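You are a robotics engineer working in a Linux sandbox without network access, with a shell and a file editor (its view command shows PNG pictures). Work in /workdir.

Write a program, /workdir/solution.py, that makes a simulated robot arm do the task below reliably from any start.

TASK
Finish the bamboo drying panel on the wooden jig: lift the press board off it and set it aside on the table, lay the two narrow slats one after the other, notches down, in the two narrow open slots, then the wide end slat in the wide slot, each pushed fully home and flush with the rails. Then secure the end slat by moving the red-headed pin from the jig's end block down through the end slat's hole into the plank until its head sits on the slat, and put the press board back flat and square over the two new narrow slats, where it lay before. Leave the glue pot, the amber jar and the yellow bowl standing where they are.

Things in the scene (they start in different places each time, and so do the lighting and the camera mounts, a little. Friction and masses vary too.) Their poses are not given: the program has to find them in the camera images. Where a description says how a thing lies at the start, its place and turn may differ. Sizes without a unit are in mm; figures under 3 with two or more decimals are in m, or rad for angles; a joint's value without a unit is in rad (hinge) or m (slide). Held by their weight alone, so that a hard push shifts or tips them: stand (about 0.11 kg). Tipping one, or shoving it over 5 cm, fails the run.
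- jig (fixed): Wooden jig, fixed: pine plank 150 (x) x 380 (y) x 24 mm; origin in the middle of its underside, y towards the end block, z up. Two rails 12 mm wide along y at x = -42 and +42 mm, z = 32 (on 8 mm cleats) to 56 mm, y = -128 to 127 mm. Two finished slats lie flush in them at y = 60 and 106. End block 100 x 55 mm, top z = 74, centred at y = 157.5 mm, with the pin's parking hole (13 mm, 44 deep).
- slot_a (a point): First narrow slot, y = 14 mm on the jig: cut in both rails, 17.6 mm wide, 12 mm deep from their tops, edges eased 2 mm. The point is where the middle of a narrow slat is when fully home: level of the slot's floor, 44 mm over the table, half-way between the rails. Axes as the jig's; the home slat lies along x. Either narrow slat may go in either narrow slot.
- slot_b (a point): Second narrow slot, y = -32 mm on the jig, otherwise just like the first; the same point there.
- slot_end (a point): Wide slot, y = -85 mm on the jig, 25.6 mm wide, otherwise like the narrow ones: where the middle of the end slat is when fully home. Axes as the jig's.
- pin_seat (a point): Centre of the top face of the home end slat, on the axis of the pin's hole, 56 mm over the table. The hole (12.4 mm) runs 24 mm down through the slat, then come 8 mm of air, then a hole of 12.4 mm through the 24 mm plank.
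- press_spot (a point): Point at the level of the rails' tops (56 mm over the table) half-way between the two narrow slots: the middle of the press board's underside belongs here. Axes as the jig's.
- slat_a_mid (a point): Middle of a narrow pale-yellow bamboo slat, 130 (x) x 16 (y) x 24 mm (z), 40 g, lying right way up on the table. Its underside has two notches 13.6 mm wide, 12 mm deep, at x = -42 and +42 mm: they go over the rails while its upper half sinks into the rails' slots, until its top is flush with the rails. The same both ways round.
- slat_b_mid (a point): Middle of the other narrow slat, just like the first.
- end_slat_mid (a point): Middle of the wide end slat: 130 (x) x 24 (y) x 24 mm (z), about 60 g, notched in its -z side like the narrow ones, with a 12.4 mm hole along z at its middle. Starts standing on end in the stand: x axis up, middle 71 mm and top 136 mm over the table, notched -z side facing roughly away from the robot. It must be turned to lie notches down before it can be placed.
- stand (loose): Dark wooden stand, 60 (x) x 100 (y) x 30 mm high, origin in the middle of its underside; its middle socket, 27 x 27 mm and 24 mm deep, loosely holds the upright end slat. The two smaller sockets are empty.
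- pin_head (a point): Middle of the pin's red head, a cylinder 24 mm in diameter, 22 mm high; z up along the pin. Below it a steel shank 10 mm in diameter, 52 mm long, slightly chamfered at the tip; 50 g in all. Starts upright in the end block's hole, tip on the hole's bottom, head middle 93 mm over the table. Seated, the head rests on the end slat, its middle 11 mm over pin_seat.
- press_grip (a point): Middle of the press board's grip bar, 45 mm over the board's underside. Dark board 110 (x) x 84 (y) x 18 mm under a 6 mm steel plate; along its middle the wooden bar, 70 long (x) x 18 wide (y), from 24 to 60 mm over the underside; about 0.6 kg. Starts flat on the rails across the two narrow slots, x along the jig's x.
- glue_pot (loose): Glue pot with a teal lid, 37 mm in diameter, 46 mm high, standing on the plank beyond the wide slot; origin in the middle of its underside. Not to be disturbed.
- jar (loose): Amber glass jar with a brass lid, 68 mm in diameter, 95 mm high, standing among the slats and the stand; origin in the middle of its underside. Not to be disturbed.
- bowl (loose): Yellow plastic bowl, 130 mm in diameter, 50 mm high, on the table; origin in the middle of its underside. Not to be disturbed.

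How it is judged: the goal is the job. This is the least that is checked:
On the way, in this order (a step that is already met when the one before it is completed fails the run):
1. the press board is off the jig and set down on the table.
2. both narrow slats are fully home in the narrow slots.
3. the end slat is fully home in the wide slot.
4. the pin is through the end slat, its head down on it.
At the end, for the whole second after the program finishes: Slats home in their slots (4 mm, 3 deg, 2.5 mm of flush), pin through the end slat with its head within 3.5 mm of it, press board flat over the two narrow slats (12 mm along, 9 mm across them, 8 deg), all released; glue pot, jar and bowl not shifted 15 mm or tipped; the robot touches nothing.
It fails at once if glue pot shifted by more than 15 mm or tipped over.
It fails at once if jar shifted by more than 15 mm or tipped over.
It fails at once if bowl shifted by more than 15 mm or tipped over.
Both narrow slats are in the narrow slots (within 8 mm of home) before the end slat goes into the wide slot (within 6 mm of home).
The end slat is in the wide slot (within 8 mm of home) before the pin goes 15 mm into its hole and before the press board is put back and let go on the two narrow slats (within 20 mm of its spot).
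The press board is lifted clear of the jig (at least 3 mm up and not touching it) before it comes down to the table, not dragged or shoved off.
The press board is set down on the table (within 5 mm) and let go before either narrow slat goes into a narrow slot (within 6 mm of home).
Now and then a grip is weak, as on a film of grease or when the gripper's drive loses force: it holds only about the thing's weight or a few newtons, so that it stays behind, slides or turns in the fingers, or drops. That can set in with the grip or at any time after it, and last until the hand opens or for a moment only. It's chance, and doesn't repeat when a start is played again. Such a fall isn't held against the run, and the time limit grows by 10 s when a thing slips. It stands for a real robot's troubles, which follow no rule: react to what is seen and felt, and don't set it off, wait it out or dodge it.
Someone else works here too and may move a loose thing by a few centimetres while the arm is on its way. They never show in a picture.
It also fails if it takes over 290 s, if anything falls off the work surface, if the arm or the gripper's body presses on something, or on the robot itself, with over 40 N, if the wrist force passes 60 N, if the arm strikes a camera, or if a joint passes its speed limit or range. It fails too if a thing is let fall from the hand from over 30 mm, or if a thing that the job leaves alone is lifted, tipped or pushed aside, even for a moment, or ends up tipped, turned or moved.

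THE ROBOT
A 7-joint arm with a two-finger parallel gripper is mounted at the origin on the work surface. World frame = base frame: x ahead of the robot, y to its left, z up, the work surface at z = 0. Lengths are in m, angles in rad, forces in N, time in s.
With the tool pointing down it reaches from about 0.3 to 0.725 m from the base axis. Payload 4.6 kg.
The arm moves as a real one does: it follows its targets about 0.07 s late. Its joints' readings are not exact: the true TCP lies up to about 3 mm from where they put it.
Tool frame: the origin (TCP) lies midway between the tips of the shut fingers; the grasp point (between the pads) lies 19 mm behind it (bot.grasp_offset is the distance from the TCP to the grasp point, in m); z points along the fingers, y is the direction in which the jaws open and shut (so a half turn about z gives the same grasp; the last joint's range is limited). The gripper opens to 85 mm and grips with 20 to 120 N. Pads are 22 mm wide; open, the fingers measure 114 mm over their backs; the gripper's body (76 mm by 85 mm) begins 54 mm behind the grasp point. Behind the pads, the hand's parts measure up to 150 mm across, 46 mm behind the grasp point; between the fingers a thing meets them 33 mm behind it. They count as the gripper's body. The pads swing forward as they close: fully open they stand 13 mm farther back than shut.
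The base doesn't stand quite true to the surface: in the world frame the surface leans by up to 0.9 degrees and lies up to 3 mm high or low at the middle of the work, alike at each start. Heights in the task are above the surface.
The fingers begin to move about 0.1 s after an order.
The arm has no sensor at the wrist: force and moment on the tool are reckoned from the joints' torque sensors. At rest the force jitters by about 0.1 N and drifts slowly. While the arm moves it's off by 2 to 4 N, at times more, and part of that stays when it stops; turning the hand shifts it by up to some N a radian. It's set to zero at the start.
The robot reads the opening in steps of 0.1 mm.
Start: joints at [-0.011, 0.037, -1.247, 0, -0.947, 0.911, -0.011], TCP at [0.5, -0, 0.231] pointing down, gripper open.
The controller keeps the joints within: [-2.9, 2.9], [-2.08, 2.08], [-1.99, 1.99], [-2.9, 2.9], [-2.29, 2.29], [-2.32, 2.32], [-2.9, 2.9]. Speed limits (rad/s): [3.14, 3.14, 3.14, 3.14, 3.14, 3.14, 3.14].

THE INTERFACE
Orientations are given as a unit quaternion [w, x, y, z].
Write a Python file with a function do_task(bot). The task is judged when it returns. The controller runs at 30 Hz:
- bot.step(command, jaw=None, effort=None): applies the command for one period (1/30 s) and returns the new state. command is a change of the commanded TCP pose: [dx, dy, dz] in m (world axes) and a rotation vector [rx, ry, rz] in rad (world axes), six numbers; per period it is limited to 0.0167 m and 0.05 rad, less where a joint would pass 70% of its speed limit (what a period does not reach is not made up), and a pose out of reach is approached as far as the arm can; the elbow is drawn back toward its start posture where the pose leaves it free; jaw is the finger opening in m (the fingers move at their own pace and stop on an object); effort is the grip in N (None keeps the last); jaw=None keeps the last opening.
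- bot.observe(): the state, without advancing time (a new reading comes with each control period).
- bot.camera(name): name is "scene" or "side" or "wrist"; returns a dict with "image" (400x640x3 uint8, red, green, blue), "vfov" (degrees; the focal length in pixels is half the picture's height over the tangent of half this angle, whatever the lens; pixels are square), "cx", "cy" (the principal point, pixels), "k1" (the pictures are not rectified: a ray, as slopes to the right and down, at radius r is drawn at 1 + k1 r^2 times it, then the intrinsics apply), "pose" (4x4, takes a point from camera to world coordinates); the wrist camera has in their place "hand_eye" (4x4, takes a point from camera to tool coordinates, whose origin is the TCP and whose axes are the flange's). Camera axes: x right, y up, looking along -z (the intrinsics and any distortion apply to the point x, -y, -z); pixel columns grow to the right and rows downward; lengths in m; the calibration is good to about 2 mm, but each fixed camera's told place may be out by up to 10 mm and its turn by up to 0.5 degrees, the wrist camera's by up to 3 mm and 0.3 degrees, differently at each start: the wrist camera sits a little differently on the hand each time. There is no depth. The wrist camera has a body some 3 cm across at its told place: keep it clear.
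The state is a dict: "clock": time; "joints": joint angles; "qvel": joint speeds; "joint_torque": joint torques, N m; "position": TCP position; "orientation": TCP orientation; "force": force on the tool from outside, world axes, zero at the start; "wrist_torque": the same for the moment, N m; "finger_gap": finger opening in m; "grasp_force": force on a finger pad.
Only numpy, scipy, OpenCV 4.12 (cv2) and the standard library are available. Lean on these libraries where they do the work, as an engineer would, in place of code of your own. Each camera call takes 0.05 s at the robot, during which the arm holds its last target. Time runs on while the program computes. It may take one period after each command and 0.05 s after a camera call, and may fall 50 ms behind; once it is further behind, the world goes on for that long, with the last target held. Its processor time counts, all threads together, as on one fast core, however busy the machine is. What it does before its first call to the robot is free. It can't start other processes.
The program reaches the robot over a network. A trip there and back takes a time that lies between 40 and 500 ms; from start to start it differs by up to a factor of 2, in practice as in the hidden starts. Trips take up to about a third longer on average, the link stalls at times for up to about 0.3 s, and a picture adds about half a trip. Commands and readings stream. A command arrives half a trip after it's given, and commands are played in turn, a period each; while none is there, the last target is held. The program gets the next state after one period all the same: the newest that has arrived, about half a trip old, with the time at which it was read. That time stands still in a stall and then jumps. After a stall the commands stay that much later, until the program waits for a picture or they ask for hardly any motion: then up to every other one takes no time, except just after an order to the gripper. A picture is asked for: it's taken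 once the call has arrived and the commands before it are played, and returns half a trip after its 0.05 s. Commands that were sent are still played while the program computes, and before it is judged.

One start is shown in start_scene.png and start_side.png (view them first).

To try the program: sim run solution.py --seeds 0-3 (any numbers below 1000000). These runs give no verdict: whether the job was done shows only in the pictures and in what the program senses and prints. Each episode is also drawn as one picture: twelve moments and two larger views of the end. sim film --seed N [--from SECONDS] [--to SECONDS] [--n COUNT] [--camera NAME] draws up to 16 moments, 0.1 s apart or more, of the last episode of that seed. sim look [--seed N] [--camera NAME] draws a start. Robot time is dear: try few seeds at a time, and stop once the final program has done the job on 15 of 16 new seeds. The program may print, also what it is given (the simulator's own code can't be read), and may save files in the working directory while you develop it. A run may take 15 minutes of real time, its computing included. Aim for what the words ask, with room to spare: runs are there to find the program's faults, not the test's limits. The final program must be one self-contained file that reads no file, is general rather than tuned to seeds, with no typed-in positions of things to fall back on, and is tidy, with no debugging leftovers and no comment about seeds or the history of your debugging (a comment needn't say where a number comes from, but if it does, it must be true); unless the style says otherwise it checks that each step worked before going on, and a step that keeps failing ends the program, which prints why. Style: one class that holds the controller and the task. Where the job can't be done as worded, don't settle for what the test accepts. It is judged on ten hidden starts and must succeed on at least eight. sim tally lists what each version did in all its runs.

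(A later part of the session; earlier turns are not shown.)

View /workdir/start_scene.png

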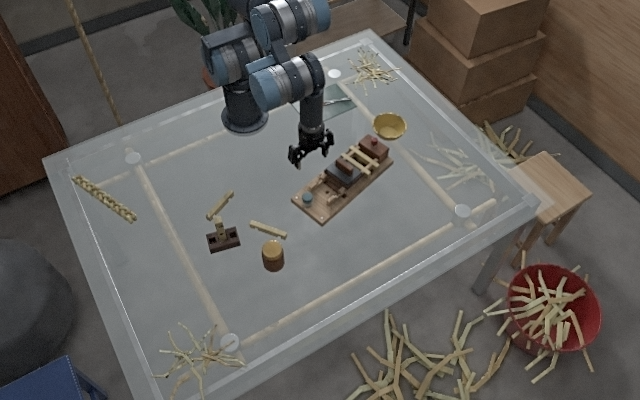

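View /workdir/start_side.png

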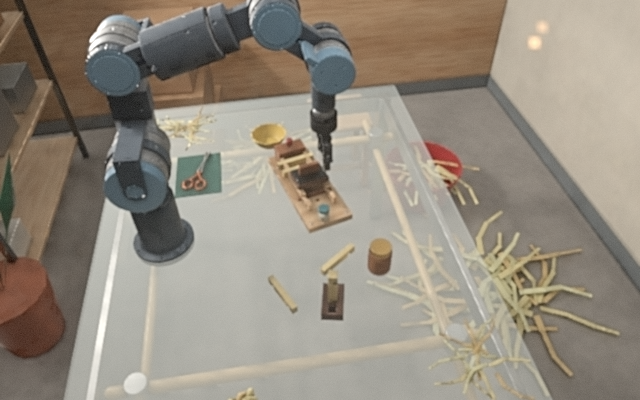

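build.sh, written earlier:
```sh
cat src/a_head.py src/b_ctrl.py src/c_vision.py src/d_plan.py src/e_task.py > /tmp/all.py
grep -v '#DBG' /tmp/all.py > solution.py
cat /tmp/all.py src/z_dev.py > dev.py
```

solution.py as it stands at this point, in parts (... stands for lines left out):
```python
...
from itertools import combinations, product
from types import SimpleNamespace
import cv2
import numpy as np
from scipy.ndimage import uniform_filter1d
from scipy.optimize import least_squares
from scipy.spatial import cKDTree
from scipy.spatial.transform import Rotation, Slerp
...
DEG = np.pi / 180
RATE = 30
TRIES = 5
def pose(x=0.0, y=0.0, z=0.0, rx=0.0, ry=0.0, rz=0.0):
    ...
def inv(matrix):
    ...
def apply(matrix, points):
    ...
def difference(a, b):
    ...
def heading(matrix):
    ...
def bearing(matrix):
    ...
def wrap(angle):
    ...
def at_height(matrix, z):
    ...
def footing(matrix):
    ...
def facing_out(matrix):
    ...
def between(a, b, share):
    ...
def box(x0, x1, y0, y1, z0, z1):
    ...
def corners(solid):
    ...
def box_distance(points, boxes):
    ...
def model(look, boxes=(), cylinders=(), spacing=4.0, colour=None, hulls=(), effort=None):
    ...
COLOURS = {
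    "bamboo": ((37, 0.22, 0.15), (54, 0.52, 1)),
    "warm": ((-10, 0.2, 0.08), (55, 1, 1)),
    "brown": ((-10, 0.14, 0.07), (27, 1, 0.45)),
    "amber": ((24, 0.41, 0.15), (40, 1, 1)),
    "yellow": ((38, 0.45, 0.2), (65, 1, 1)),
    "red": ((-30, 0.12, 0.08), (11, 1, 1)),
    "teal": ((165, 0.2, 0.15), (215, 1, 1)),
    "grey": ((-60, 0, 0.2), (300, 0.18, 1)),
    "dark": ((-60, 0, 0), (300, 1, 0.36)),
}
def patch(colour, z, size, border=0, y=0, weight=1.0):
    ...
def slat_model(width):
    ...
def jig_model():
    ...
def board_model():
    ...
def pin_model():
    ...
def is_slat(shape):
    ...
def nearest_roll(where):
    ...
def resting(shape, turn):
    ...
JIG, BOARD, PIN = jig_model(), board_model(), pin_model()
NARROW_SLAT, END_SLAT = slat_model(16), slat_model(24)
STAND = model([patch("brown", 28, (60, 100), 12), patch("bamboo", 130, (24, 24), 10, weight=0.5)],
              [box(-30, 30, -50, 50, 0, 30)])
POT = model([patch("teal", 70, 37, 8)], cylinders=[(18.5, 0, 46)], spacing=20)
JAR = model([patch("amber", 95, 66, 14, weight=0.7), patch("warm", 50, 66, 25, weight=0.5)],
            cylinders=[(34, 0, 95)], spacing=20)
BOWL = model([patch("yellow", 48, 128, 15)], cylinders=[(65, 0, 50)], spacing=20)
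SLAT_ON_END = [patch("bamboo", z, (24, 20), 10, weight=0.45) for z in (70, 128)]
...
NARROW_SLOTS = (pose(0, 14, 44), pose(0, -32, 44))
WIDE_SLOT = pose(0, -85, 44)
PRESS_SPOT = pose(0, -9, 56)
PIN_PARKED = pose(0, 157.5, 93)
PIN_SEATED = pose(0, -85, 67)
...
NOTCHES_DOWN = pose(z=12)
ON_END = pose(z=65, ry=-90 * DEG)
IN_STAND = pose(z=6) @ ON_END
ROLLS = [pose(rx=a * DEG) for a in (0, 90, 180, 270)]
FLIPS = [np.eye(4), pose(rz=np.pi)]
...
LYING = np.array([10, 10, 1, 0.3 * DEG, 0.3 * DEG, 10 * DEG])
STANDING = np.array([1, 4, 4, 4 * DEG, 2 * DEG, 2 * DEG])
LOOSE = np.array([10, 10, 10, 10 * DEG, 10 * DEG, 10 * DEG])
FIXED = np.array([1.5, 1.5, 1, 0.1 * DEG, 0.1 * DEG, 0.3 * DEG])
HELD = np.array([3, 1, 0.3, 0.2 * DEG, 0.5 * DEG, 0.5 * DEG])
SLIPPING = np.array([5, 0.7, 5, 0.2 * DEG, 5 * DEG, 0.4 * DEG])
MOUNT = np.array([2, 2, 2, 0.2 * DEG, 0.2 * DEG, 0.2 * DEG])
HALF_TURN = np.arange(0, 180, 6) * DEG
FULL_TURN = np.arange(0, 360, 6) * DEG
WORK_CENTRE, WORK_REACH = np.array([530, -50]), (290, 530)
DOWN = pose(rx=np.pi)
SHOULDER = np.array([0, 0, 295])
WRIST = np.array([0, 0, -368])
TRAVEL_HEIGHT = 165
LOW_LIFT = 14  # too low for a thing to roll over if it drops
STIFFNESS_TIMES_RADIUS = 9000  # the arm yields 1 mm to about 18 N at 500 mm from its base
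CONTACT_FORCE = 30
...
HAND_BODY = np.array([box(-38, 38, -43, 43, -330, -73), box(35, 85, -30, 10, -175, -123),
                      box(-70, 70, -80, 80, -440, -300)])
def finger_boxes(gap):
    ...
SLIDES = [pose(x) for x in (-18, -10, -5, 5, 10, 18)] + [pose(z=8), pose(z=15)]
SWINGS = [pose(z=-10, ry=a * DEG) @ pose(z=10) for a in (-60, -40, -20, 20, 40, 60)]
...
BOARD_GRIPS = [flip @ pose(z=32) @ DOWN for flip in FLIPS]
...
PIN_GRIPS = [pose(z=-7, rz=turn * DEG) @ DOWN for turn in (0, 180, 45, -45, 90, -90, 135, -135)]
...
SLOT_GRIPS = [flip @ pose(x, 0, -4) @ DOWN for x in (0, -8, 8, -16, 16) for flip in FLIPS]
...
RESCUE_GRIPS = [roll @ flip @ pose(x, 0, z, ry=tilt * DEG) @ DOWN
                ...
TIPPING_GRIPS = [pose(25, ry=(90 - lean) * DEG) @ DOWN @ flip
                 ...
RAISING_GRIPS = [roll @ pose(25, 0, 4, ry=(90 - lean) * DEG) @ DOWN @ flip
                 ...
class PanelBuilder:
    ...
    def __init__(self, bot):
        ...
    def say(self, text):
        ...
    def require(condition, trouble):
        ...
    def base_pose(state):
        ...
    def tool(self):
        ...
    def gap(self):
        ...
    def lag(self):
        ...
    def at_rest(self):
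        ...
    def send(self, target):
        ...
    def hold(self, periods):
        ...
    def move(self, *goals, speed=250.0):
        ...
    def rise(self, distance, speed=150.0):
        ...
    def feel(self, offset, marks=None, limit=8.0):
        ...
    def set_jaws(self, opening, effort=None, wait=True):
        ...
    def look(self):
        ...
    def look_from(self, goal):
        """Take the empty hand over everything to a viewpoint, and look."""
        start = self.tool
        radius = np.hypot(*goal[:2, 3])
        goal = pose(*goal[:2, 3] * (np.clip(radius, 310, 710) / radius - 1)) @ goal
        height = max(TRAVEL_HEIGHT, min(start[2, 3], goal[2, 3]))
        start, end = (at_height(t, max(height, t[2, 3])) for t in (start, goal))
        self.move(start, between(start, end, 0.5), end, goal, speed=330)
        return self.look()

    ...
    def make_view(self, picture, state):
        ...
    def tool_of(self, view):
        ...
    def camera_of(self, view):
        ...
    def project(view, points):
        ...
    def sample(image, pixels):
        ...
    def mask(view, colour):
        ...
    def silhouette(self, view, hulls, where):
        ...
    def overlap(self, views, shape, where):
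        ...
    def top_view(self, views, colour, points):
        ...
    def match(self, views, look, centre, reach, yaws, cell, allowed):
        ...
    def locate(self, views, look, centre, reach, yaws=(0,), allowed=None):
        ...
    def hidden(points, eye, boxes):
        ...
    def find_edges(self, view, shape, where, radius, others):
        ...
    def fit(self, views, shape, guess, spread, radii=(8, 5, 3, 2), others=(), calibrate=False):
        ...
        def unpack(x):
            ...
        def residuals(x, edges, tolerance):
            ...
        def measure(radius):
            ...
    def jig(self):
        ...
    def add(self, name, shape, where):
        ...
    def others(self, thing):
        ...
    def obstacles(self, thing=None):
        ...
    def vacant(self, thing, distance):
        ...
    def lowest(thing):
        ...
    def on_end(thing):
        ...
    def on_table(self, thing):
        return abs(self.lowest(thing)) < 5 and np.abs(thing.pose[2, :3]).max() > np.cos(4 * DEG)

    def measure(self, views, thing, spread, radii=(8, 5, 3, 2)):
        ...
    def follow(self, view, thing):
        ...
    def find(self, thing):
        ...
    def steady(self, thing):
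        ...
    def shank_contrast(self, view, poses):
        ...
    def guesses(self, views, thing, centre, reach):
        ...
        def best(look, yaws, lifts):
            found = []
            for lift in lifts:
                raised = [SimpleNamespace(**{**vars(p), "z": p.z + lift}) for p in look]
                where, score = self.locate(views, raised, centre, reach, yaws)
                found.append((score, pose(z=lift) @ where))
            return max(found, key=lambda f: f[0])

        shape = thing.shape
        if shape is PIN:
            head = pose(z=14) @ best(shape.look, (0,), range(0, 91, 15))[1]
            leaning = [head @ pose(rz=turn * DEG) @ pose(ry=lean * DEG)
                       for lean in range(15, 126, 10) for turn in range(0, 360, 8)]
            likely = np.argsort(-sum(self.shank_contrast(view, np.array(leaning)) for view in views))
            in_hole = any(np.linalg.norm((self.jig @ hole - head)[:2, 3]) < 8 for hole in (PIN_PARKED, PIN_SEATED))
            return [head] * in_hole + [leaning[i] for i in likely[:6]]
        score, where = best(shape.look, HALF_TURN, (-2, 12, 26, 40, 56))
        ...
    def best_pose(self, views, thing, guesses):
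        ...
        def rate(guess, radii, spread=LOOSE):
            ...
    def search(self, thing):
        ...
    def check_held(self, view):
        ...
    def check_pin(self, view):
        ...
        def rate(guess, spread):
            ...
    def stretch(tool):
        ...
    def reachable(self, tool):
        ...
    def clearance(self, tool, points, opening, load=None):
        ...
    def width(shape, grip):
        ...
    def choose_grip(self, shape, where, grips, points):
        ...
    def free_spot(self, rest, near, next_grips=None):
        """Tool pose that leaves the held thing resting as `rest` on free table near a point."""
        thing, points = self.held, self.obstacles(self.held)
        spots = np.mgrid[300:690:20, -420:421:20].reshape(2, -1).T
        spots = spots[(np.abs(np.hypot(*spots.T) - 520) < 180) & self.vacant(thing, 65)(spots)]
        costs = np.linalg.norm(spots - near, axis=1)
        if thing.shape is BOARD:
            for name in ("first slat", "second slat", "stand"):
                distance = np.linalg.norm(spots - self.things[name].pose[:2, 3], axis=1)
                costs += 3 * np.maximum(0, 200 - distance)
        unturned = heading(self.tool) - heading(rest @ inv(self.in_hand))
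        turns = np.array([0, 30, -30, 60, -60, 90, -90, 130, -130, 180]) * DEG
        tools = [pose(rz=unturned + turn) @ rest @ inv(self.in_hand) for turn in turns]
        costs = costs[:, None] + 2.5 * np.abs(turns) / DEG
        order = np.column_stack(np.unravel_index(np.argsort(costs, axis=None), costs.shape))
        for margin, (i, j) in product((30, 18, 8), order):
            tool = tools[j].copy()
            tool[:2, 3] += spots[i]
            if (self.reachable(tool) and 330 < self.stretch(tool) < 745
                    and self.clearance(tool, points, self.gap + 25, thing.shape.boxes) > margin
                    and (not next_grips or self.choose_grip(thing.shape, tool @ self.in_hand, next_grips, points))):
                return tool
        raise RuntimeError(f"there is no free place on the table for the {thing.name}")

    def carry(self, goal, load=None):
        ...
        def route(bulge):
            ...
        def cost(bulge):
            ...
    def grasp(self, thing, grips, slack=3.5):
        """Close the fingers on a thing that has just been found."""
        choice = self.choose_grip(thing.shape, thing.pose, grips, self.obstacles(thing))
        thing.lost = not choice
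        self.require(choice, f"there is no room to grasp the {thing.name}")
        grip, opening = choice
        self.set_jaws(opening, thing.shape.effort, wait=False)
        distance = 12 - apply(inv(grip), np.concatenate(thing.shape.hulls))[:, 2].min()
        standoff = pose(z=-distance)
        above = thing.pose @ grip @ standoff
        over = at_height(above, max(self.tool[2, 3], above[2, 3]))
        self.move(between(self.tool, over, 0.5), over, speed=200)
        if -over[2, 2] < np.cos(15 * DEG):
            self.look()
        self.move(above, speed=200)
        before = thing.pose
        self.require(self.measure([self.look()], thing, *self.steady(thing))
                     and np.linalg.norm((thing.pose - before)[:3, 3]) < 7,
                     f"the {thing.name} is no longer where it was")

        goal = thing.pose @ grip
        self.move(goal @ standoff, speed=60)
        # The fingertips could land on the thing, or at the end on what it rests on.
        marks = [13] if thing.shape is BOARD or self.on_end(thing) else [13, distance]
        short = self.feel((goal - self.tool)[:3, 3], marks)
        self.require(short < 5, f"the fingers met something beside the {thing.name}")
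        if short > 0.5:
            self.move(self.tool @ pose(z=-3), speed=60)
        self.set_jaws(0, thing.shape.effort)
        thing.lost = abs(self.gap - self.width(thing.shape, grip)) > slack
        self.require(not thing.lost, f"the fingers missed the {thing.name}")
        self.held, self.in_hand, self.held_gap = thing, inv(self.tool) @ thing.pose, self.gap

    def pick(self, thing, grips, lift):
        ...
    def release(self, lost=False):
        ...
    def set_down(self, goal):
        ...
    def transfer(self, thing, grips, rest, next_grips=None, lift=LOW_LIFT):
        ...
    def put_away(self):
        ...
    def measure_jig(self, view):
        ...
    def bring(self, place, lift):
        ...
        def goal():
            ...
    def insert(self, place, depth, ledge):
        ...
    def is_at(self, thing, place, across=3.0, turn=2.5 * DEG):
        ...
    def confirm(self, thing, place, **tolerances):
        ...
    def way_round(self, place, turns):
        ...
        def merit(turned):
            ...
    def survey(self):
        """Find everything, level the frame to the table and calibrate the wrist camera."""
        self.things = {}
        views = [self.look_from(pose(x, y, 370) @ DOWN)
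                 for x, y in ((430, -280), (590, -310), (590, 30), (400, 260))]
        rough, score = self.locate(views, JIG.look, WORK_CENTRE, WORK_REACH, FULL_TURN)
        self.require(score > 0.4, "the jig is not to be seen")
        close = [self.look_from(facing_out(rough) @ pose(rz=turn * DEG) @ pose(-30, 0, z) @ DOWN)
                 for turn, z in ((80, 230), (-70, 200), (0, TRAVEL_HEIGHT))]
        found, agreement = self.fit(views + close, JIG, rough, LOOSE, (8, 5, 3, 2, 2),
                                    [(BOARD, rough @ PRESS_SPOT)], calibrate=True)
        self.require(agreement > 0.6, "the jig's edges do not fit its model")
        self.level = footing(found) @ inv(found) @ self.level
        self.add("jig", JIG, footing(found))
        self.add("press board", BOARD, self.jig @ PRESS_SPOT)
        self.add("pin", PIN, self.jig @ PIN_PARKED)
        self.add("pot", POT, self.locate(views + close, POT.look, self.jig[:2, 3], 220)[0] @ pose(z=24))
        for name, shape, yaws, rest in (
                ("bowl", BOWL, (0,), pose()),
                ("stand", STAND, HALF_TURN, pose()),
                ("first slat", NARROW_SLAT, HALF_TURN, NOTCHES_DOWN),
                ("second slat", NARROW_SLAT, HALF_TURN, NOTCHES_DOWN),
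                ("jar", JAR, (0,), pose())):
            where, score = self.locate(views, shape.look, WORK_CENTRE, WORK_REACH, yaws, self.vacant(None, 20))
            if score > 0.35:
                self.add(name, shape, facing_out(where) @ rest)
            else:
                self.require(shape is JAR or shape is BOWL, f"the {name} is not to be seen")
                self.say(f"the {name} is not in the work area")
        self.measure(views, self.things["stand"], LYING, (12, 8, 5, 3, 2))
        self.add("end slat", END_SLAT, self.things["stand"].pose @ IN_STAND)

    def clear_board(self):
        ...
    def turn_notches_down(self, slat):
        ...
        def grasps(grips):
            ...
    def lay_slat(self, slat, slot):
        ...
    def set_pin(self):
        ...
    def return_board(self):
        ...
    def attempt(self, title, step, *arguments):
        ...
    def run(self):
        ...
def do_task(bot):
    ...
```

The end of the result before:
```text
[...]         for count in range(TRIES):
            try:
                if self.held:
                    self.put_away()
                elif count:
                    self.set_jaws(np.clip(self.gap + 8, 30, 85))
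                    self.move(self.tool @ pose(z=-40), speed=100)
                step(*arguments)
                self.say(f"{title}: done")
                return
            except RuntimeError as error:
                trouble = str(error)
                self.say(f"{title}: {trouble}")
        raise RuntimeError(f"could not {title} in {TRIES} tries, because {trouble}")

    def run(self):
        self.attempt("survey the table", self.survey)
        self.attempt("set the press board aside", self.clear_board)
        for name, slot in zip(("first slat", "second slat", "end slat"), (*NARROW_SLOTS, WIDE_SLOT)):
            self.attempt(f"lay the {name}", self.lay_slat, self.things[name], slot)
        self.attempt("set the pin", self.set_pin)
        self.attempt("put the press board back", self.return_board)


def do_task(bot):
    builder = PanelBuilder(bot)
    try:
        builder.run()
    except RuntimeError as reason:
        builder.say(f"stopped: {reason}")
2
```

```bash
cd /workdir; python3 - <<'E'
s=open('src/e_task.py').read()
s=s.replace('''            self.look()
        self.move(above''','''            self.look()  # leaning the hand can outrun the joints: take up the true pose
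        self.move(above''')
s=s.replace('''        self.add("pot", POT, self.locate(views + close, POT.look, self.jig[:2, 3], 220)[0] @ pose(z=24))
''','''        where, score = self.locate(views + close, POT.look, self.jig[:2, 3], 220)
        self.require(score > 0.2, "the glue pot is not to be seen")
        self.add("pot", POT, where @ pose(z=24))
''')
open('src/e_task.py','w').write(s)
s=open('src/d_plan.py').read()
s=s.replace("abs(self.lowest(thing)) < 5 and","self.lowest(thing) < 6 and")
s=s.replace('''            in_hole = any(np.linalg.norm((self.jig @ hole - head)[:2, 3]) < 8 for hole in (PIN_PARKED, PIN_SEATED))
''','''            in_hole = any(np.linalg.norm((self.jig @ hole - head)[:2, 3]) < 8
                          for hole in (PIN_PARKED, PIN_SEATED))
''')
s=s.replace('''                    and (not next_grips or self.choose_grip(thing.shape, tool @ self.in_hand, next_grips, points))):''','''                    and (not next_grips
                         or self.choose_grip(thing.shape, tool @ self.in_hand, next_grips, points))):''')
open('src/d_plan.py','w').write(s)
E
sh build.sh; awk 'length>112' solution.py; sed -n 355,690p solution.py | head -5 >/dev/null; sim run solution.py --seeds 100-107 | grep -v ': done' | grep -v printed
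```

```text
seed 100: ran (169.87 s, 3.31 s of it while the program computed)
  peaks (forces smoothed over 0.04 s; joint_speed as a share of its limit): {'wrist_N': 25.73, 'joint_speed': 0.48}
      50.5 s  the first slat is seen (0.3, 0.4, -1.0) mm from its place
      72.7 s  the second slat is seen (0.6, 0.5, -1.0) mm from its place
      85.7 s  lay the end slat: the end slat has slipped in the fingers
     107.7 s  searching for the end slat
     133.1 s  the end slat is seen (0.4, 0.4, -0.4) mm from its place
     152.6 s  the pin is seen (0.7, 0.8, -1.4) mm from its place
     168.4 s  the press board is seen (1.6, 0.0, -1.9) mm from its place
seed 101: ran (165.07 s, 2.5 s of it while the program computed)
  peaks (forces smoothed over 0.04 s; joint_speed as a share of its limit): {'wrist_N': 31.91, 'joint_speed': 0.47}
      55.9 s  the first slat is seen (0.3, -0.1, -1.5) mm from its place
      79.5 s  the second slat is seen (0.4, -0.2, -1.0) mm from its place
     123.6 s  the end slat is seen (0.4, -0.5, -0.3) mm from its place
     146.0 s  the pin is seen (0.5, 0.3, -2.3) mm from its place
     163.6 s  the press board is seen (1.0, -0.1, -1.9) mm from its place
seed 102: ran (174.46 s, 3.35 s of it while the program computed)
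  peaks (forces smoothed over 0.04 s; joint_speed as a share of its limit): {'wrist_N': 38.01, 'joint_speed': 0.47}; upsets: ['slat_a was moved 26 mm at 31.6 s']
      50.6 s  the first slat is seen (0.2, 0.2, -0.8) mm from its place
      74.2 s  the second slat is seen (0.4, 0.3, -0.5) mm from its place
      87.0 s  lay the end slat: the end slat has slipped in the fingers
     111.5 s  searching for the end slat
     136.4 s  the end slat is seen (0.4, 0.2, -0.5) mm from its place
     156.7 s  the pin is seen (0.7, 1.0, -2.3) mm from its place
     173.0 s  the press board is seen (1.5, 0.3, -2.7) mm from its place
seed 103: ran (171.44 s, 2.52 s of it while the program computed)
  peaks (forces smoothed over 0.04 s; joint_speed as a share of its limit): {'wrist_N': 31.24, 'joint_speed': 0.64}; upsets: ['slat_a was moved 18 mm at 31.7 s']
      52.5 s  the first slat is seen (0.7, -0.2, -0.7) mm from its place
      87.0 s  the second slat is seen (0.3, -0.6, -1.3) mm from its place
     127.5 s  the end slat caught 11 mm above its place
     134.8 s  the end slat is seen (0.3, -0.5, 0.1) mm from its place
     154.1 s  the pin is seen (0.3, 0.1, -2.2) mm from its place
     170.0 s  the press board is seen (1.8, -0.7, -1.6) mm from its place
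seed 104: ran (177.03 s, 3.56 s of it while the program computed)
  peaks (forces smoothed over 0.04 s; joint_speed as a share of its limit): {'wrist_N': 28.97, 'joint_speed': 0.46}
      26.3 s  set the press board aside: the press board has slipped in the fingers
      66.9 s  the first slat is seen (0.2, 0.3, -0.4) mm from its place
      89.8 s  the second slat is seen (0.4, -0.2, -0.7) mm from its place
     102.9 s  lay the end slat: the end slat has slipped in the fingers
     112.2 s  searching for the end slat
     137.2 s  the end slat is seen (0.4, -0.1, -0.6) mm from its place
     158.6 s  the pin is seen (0.5, 0.8, -2.0) mm from its place
     175.6 s  the press board is seen (0.7, 0.5, -2.3) mm from its place
seed 105: ran (164.14 s, 2.54 s of it while the program computed)
  peaks (forces smoothed over 0.04 s; joint_speed as a share of its limit): {'wrist_N': 28.4, 'joint_speed': 0.59}; upsets: ['slat_a was moved 29 mm at 32.4 s']
      66.5 s  the first slat is seen (0.5, 0.4, -0.3) mm from its place
      86.5 s  the second slat is seen (0.6, 0.1, -0.6) mm from its place
     126.5 s  the end slat is seen (0.6, 0.1, 0.2) mm from its place
     146.9 s  the pin is seen (0.9, 0.7, -1.0) mm from its place
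     162.7 s  the press board is seen (1.6, 0.0, -1.8) mm from its place
seed 106: ran (166.43 s, 2.46 s of it while the program computed)
  peaks (forces smoothed over 0.04 s; joint_speed as a share of its limit): {'wrist_N': 27.32, 'joint_speed': 0.69}
      55.8 s  the first slat is seen (0.3, 0.4, -0.6) mm from its place
      80.5 s  the second slat is seen (0.7, 0.2, 0.1) mm from its place
     124.2 s  the end slat is seen (0.1, -0.1, 0.1) mm from its place
     147.7 s  the pin is seen (0.9, 0.1, 0.1) mm from its place
     164.9 s  the press board is seen (1.3, 0.9, 2.3) mm from its place
seed 107: ran (142.41 s, 2.38 s of it while the program computed)
  peaks (forces smoothed over 0.04 s; joint_speed as a share of its limit): {'wrist_N': 36.48, 'joint_speed': 0.48}
      49.4 s  the first slat is seen (0.5, 0.1, -0.2) mm from its place
      70.6 s  the second slat is seen (0.3, -0.1, -0.2) mm from its place
     107.3 s  the end slat is seen (0.5, -0.2, -0.4) mm from its place
     125.6 s  the pin is seen (0.6, 0.1, -1.7) mm from its place
     141.0 s  the press board is seen (1.6, -0.2, -1.4) mm from its place
seed 100 drawn, picture: /workdir/pics/film_36_100.png
seed 101 drawn, picture: /workdir/pics/film_36_101.png
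seed 102 drawn, picture: /workdir/pics/film_36_102.png
seed 103 drawn, picture: /workdir/pics/film_36_103.png
seed 104 drawn, picture: /workdir/pics/film_36_104.png
seed 105 drawn, picture: /workdir/pics/film_36_105.png
seed 106 drawn, picture: /workdir/pics/film_36_106.png
seed 107 drawn, picture: /workdir/pics/film_36_107.png
8 run
```

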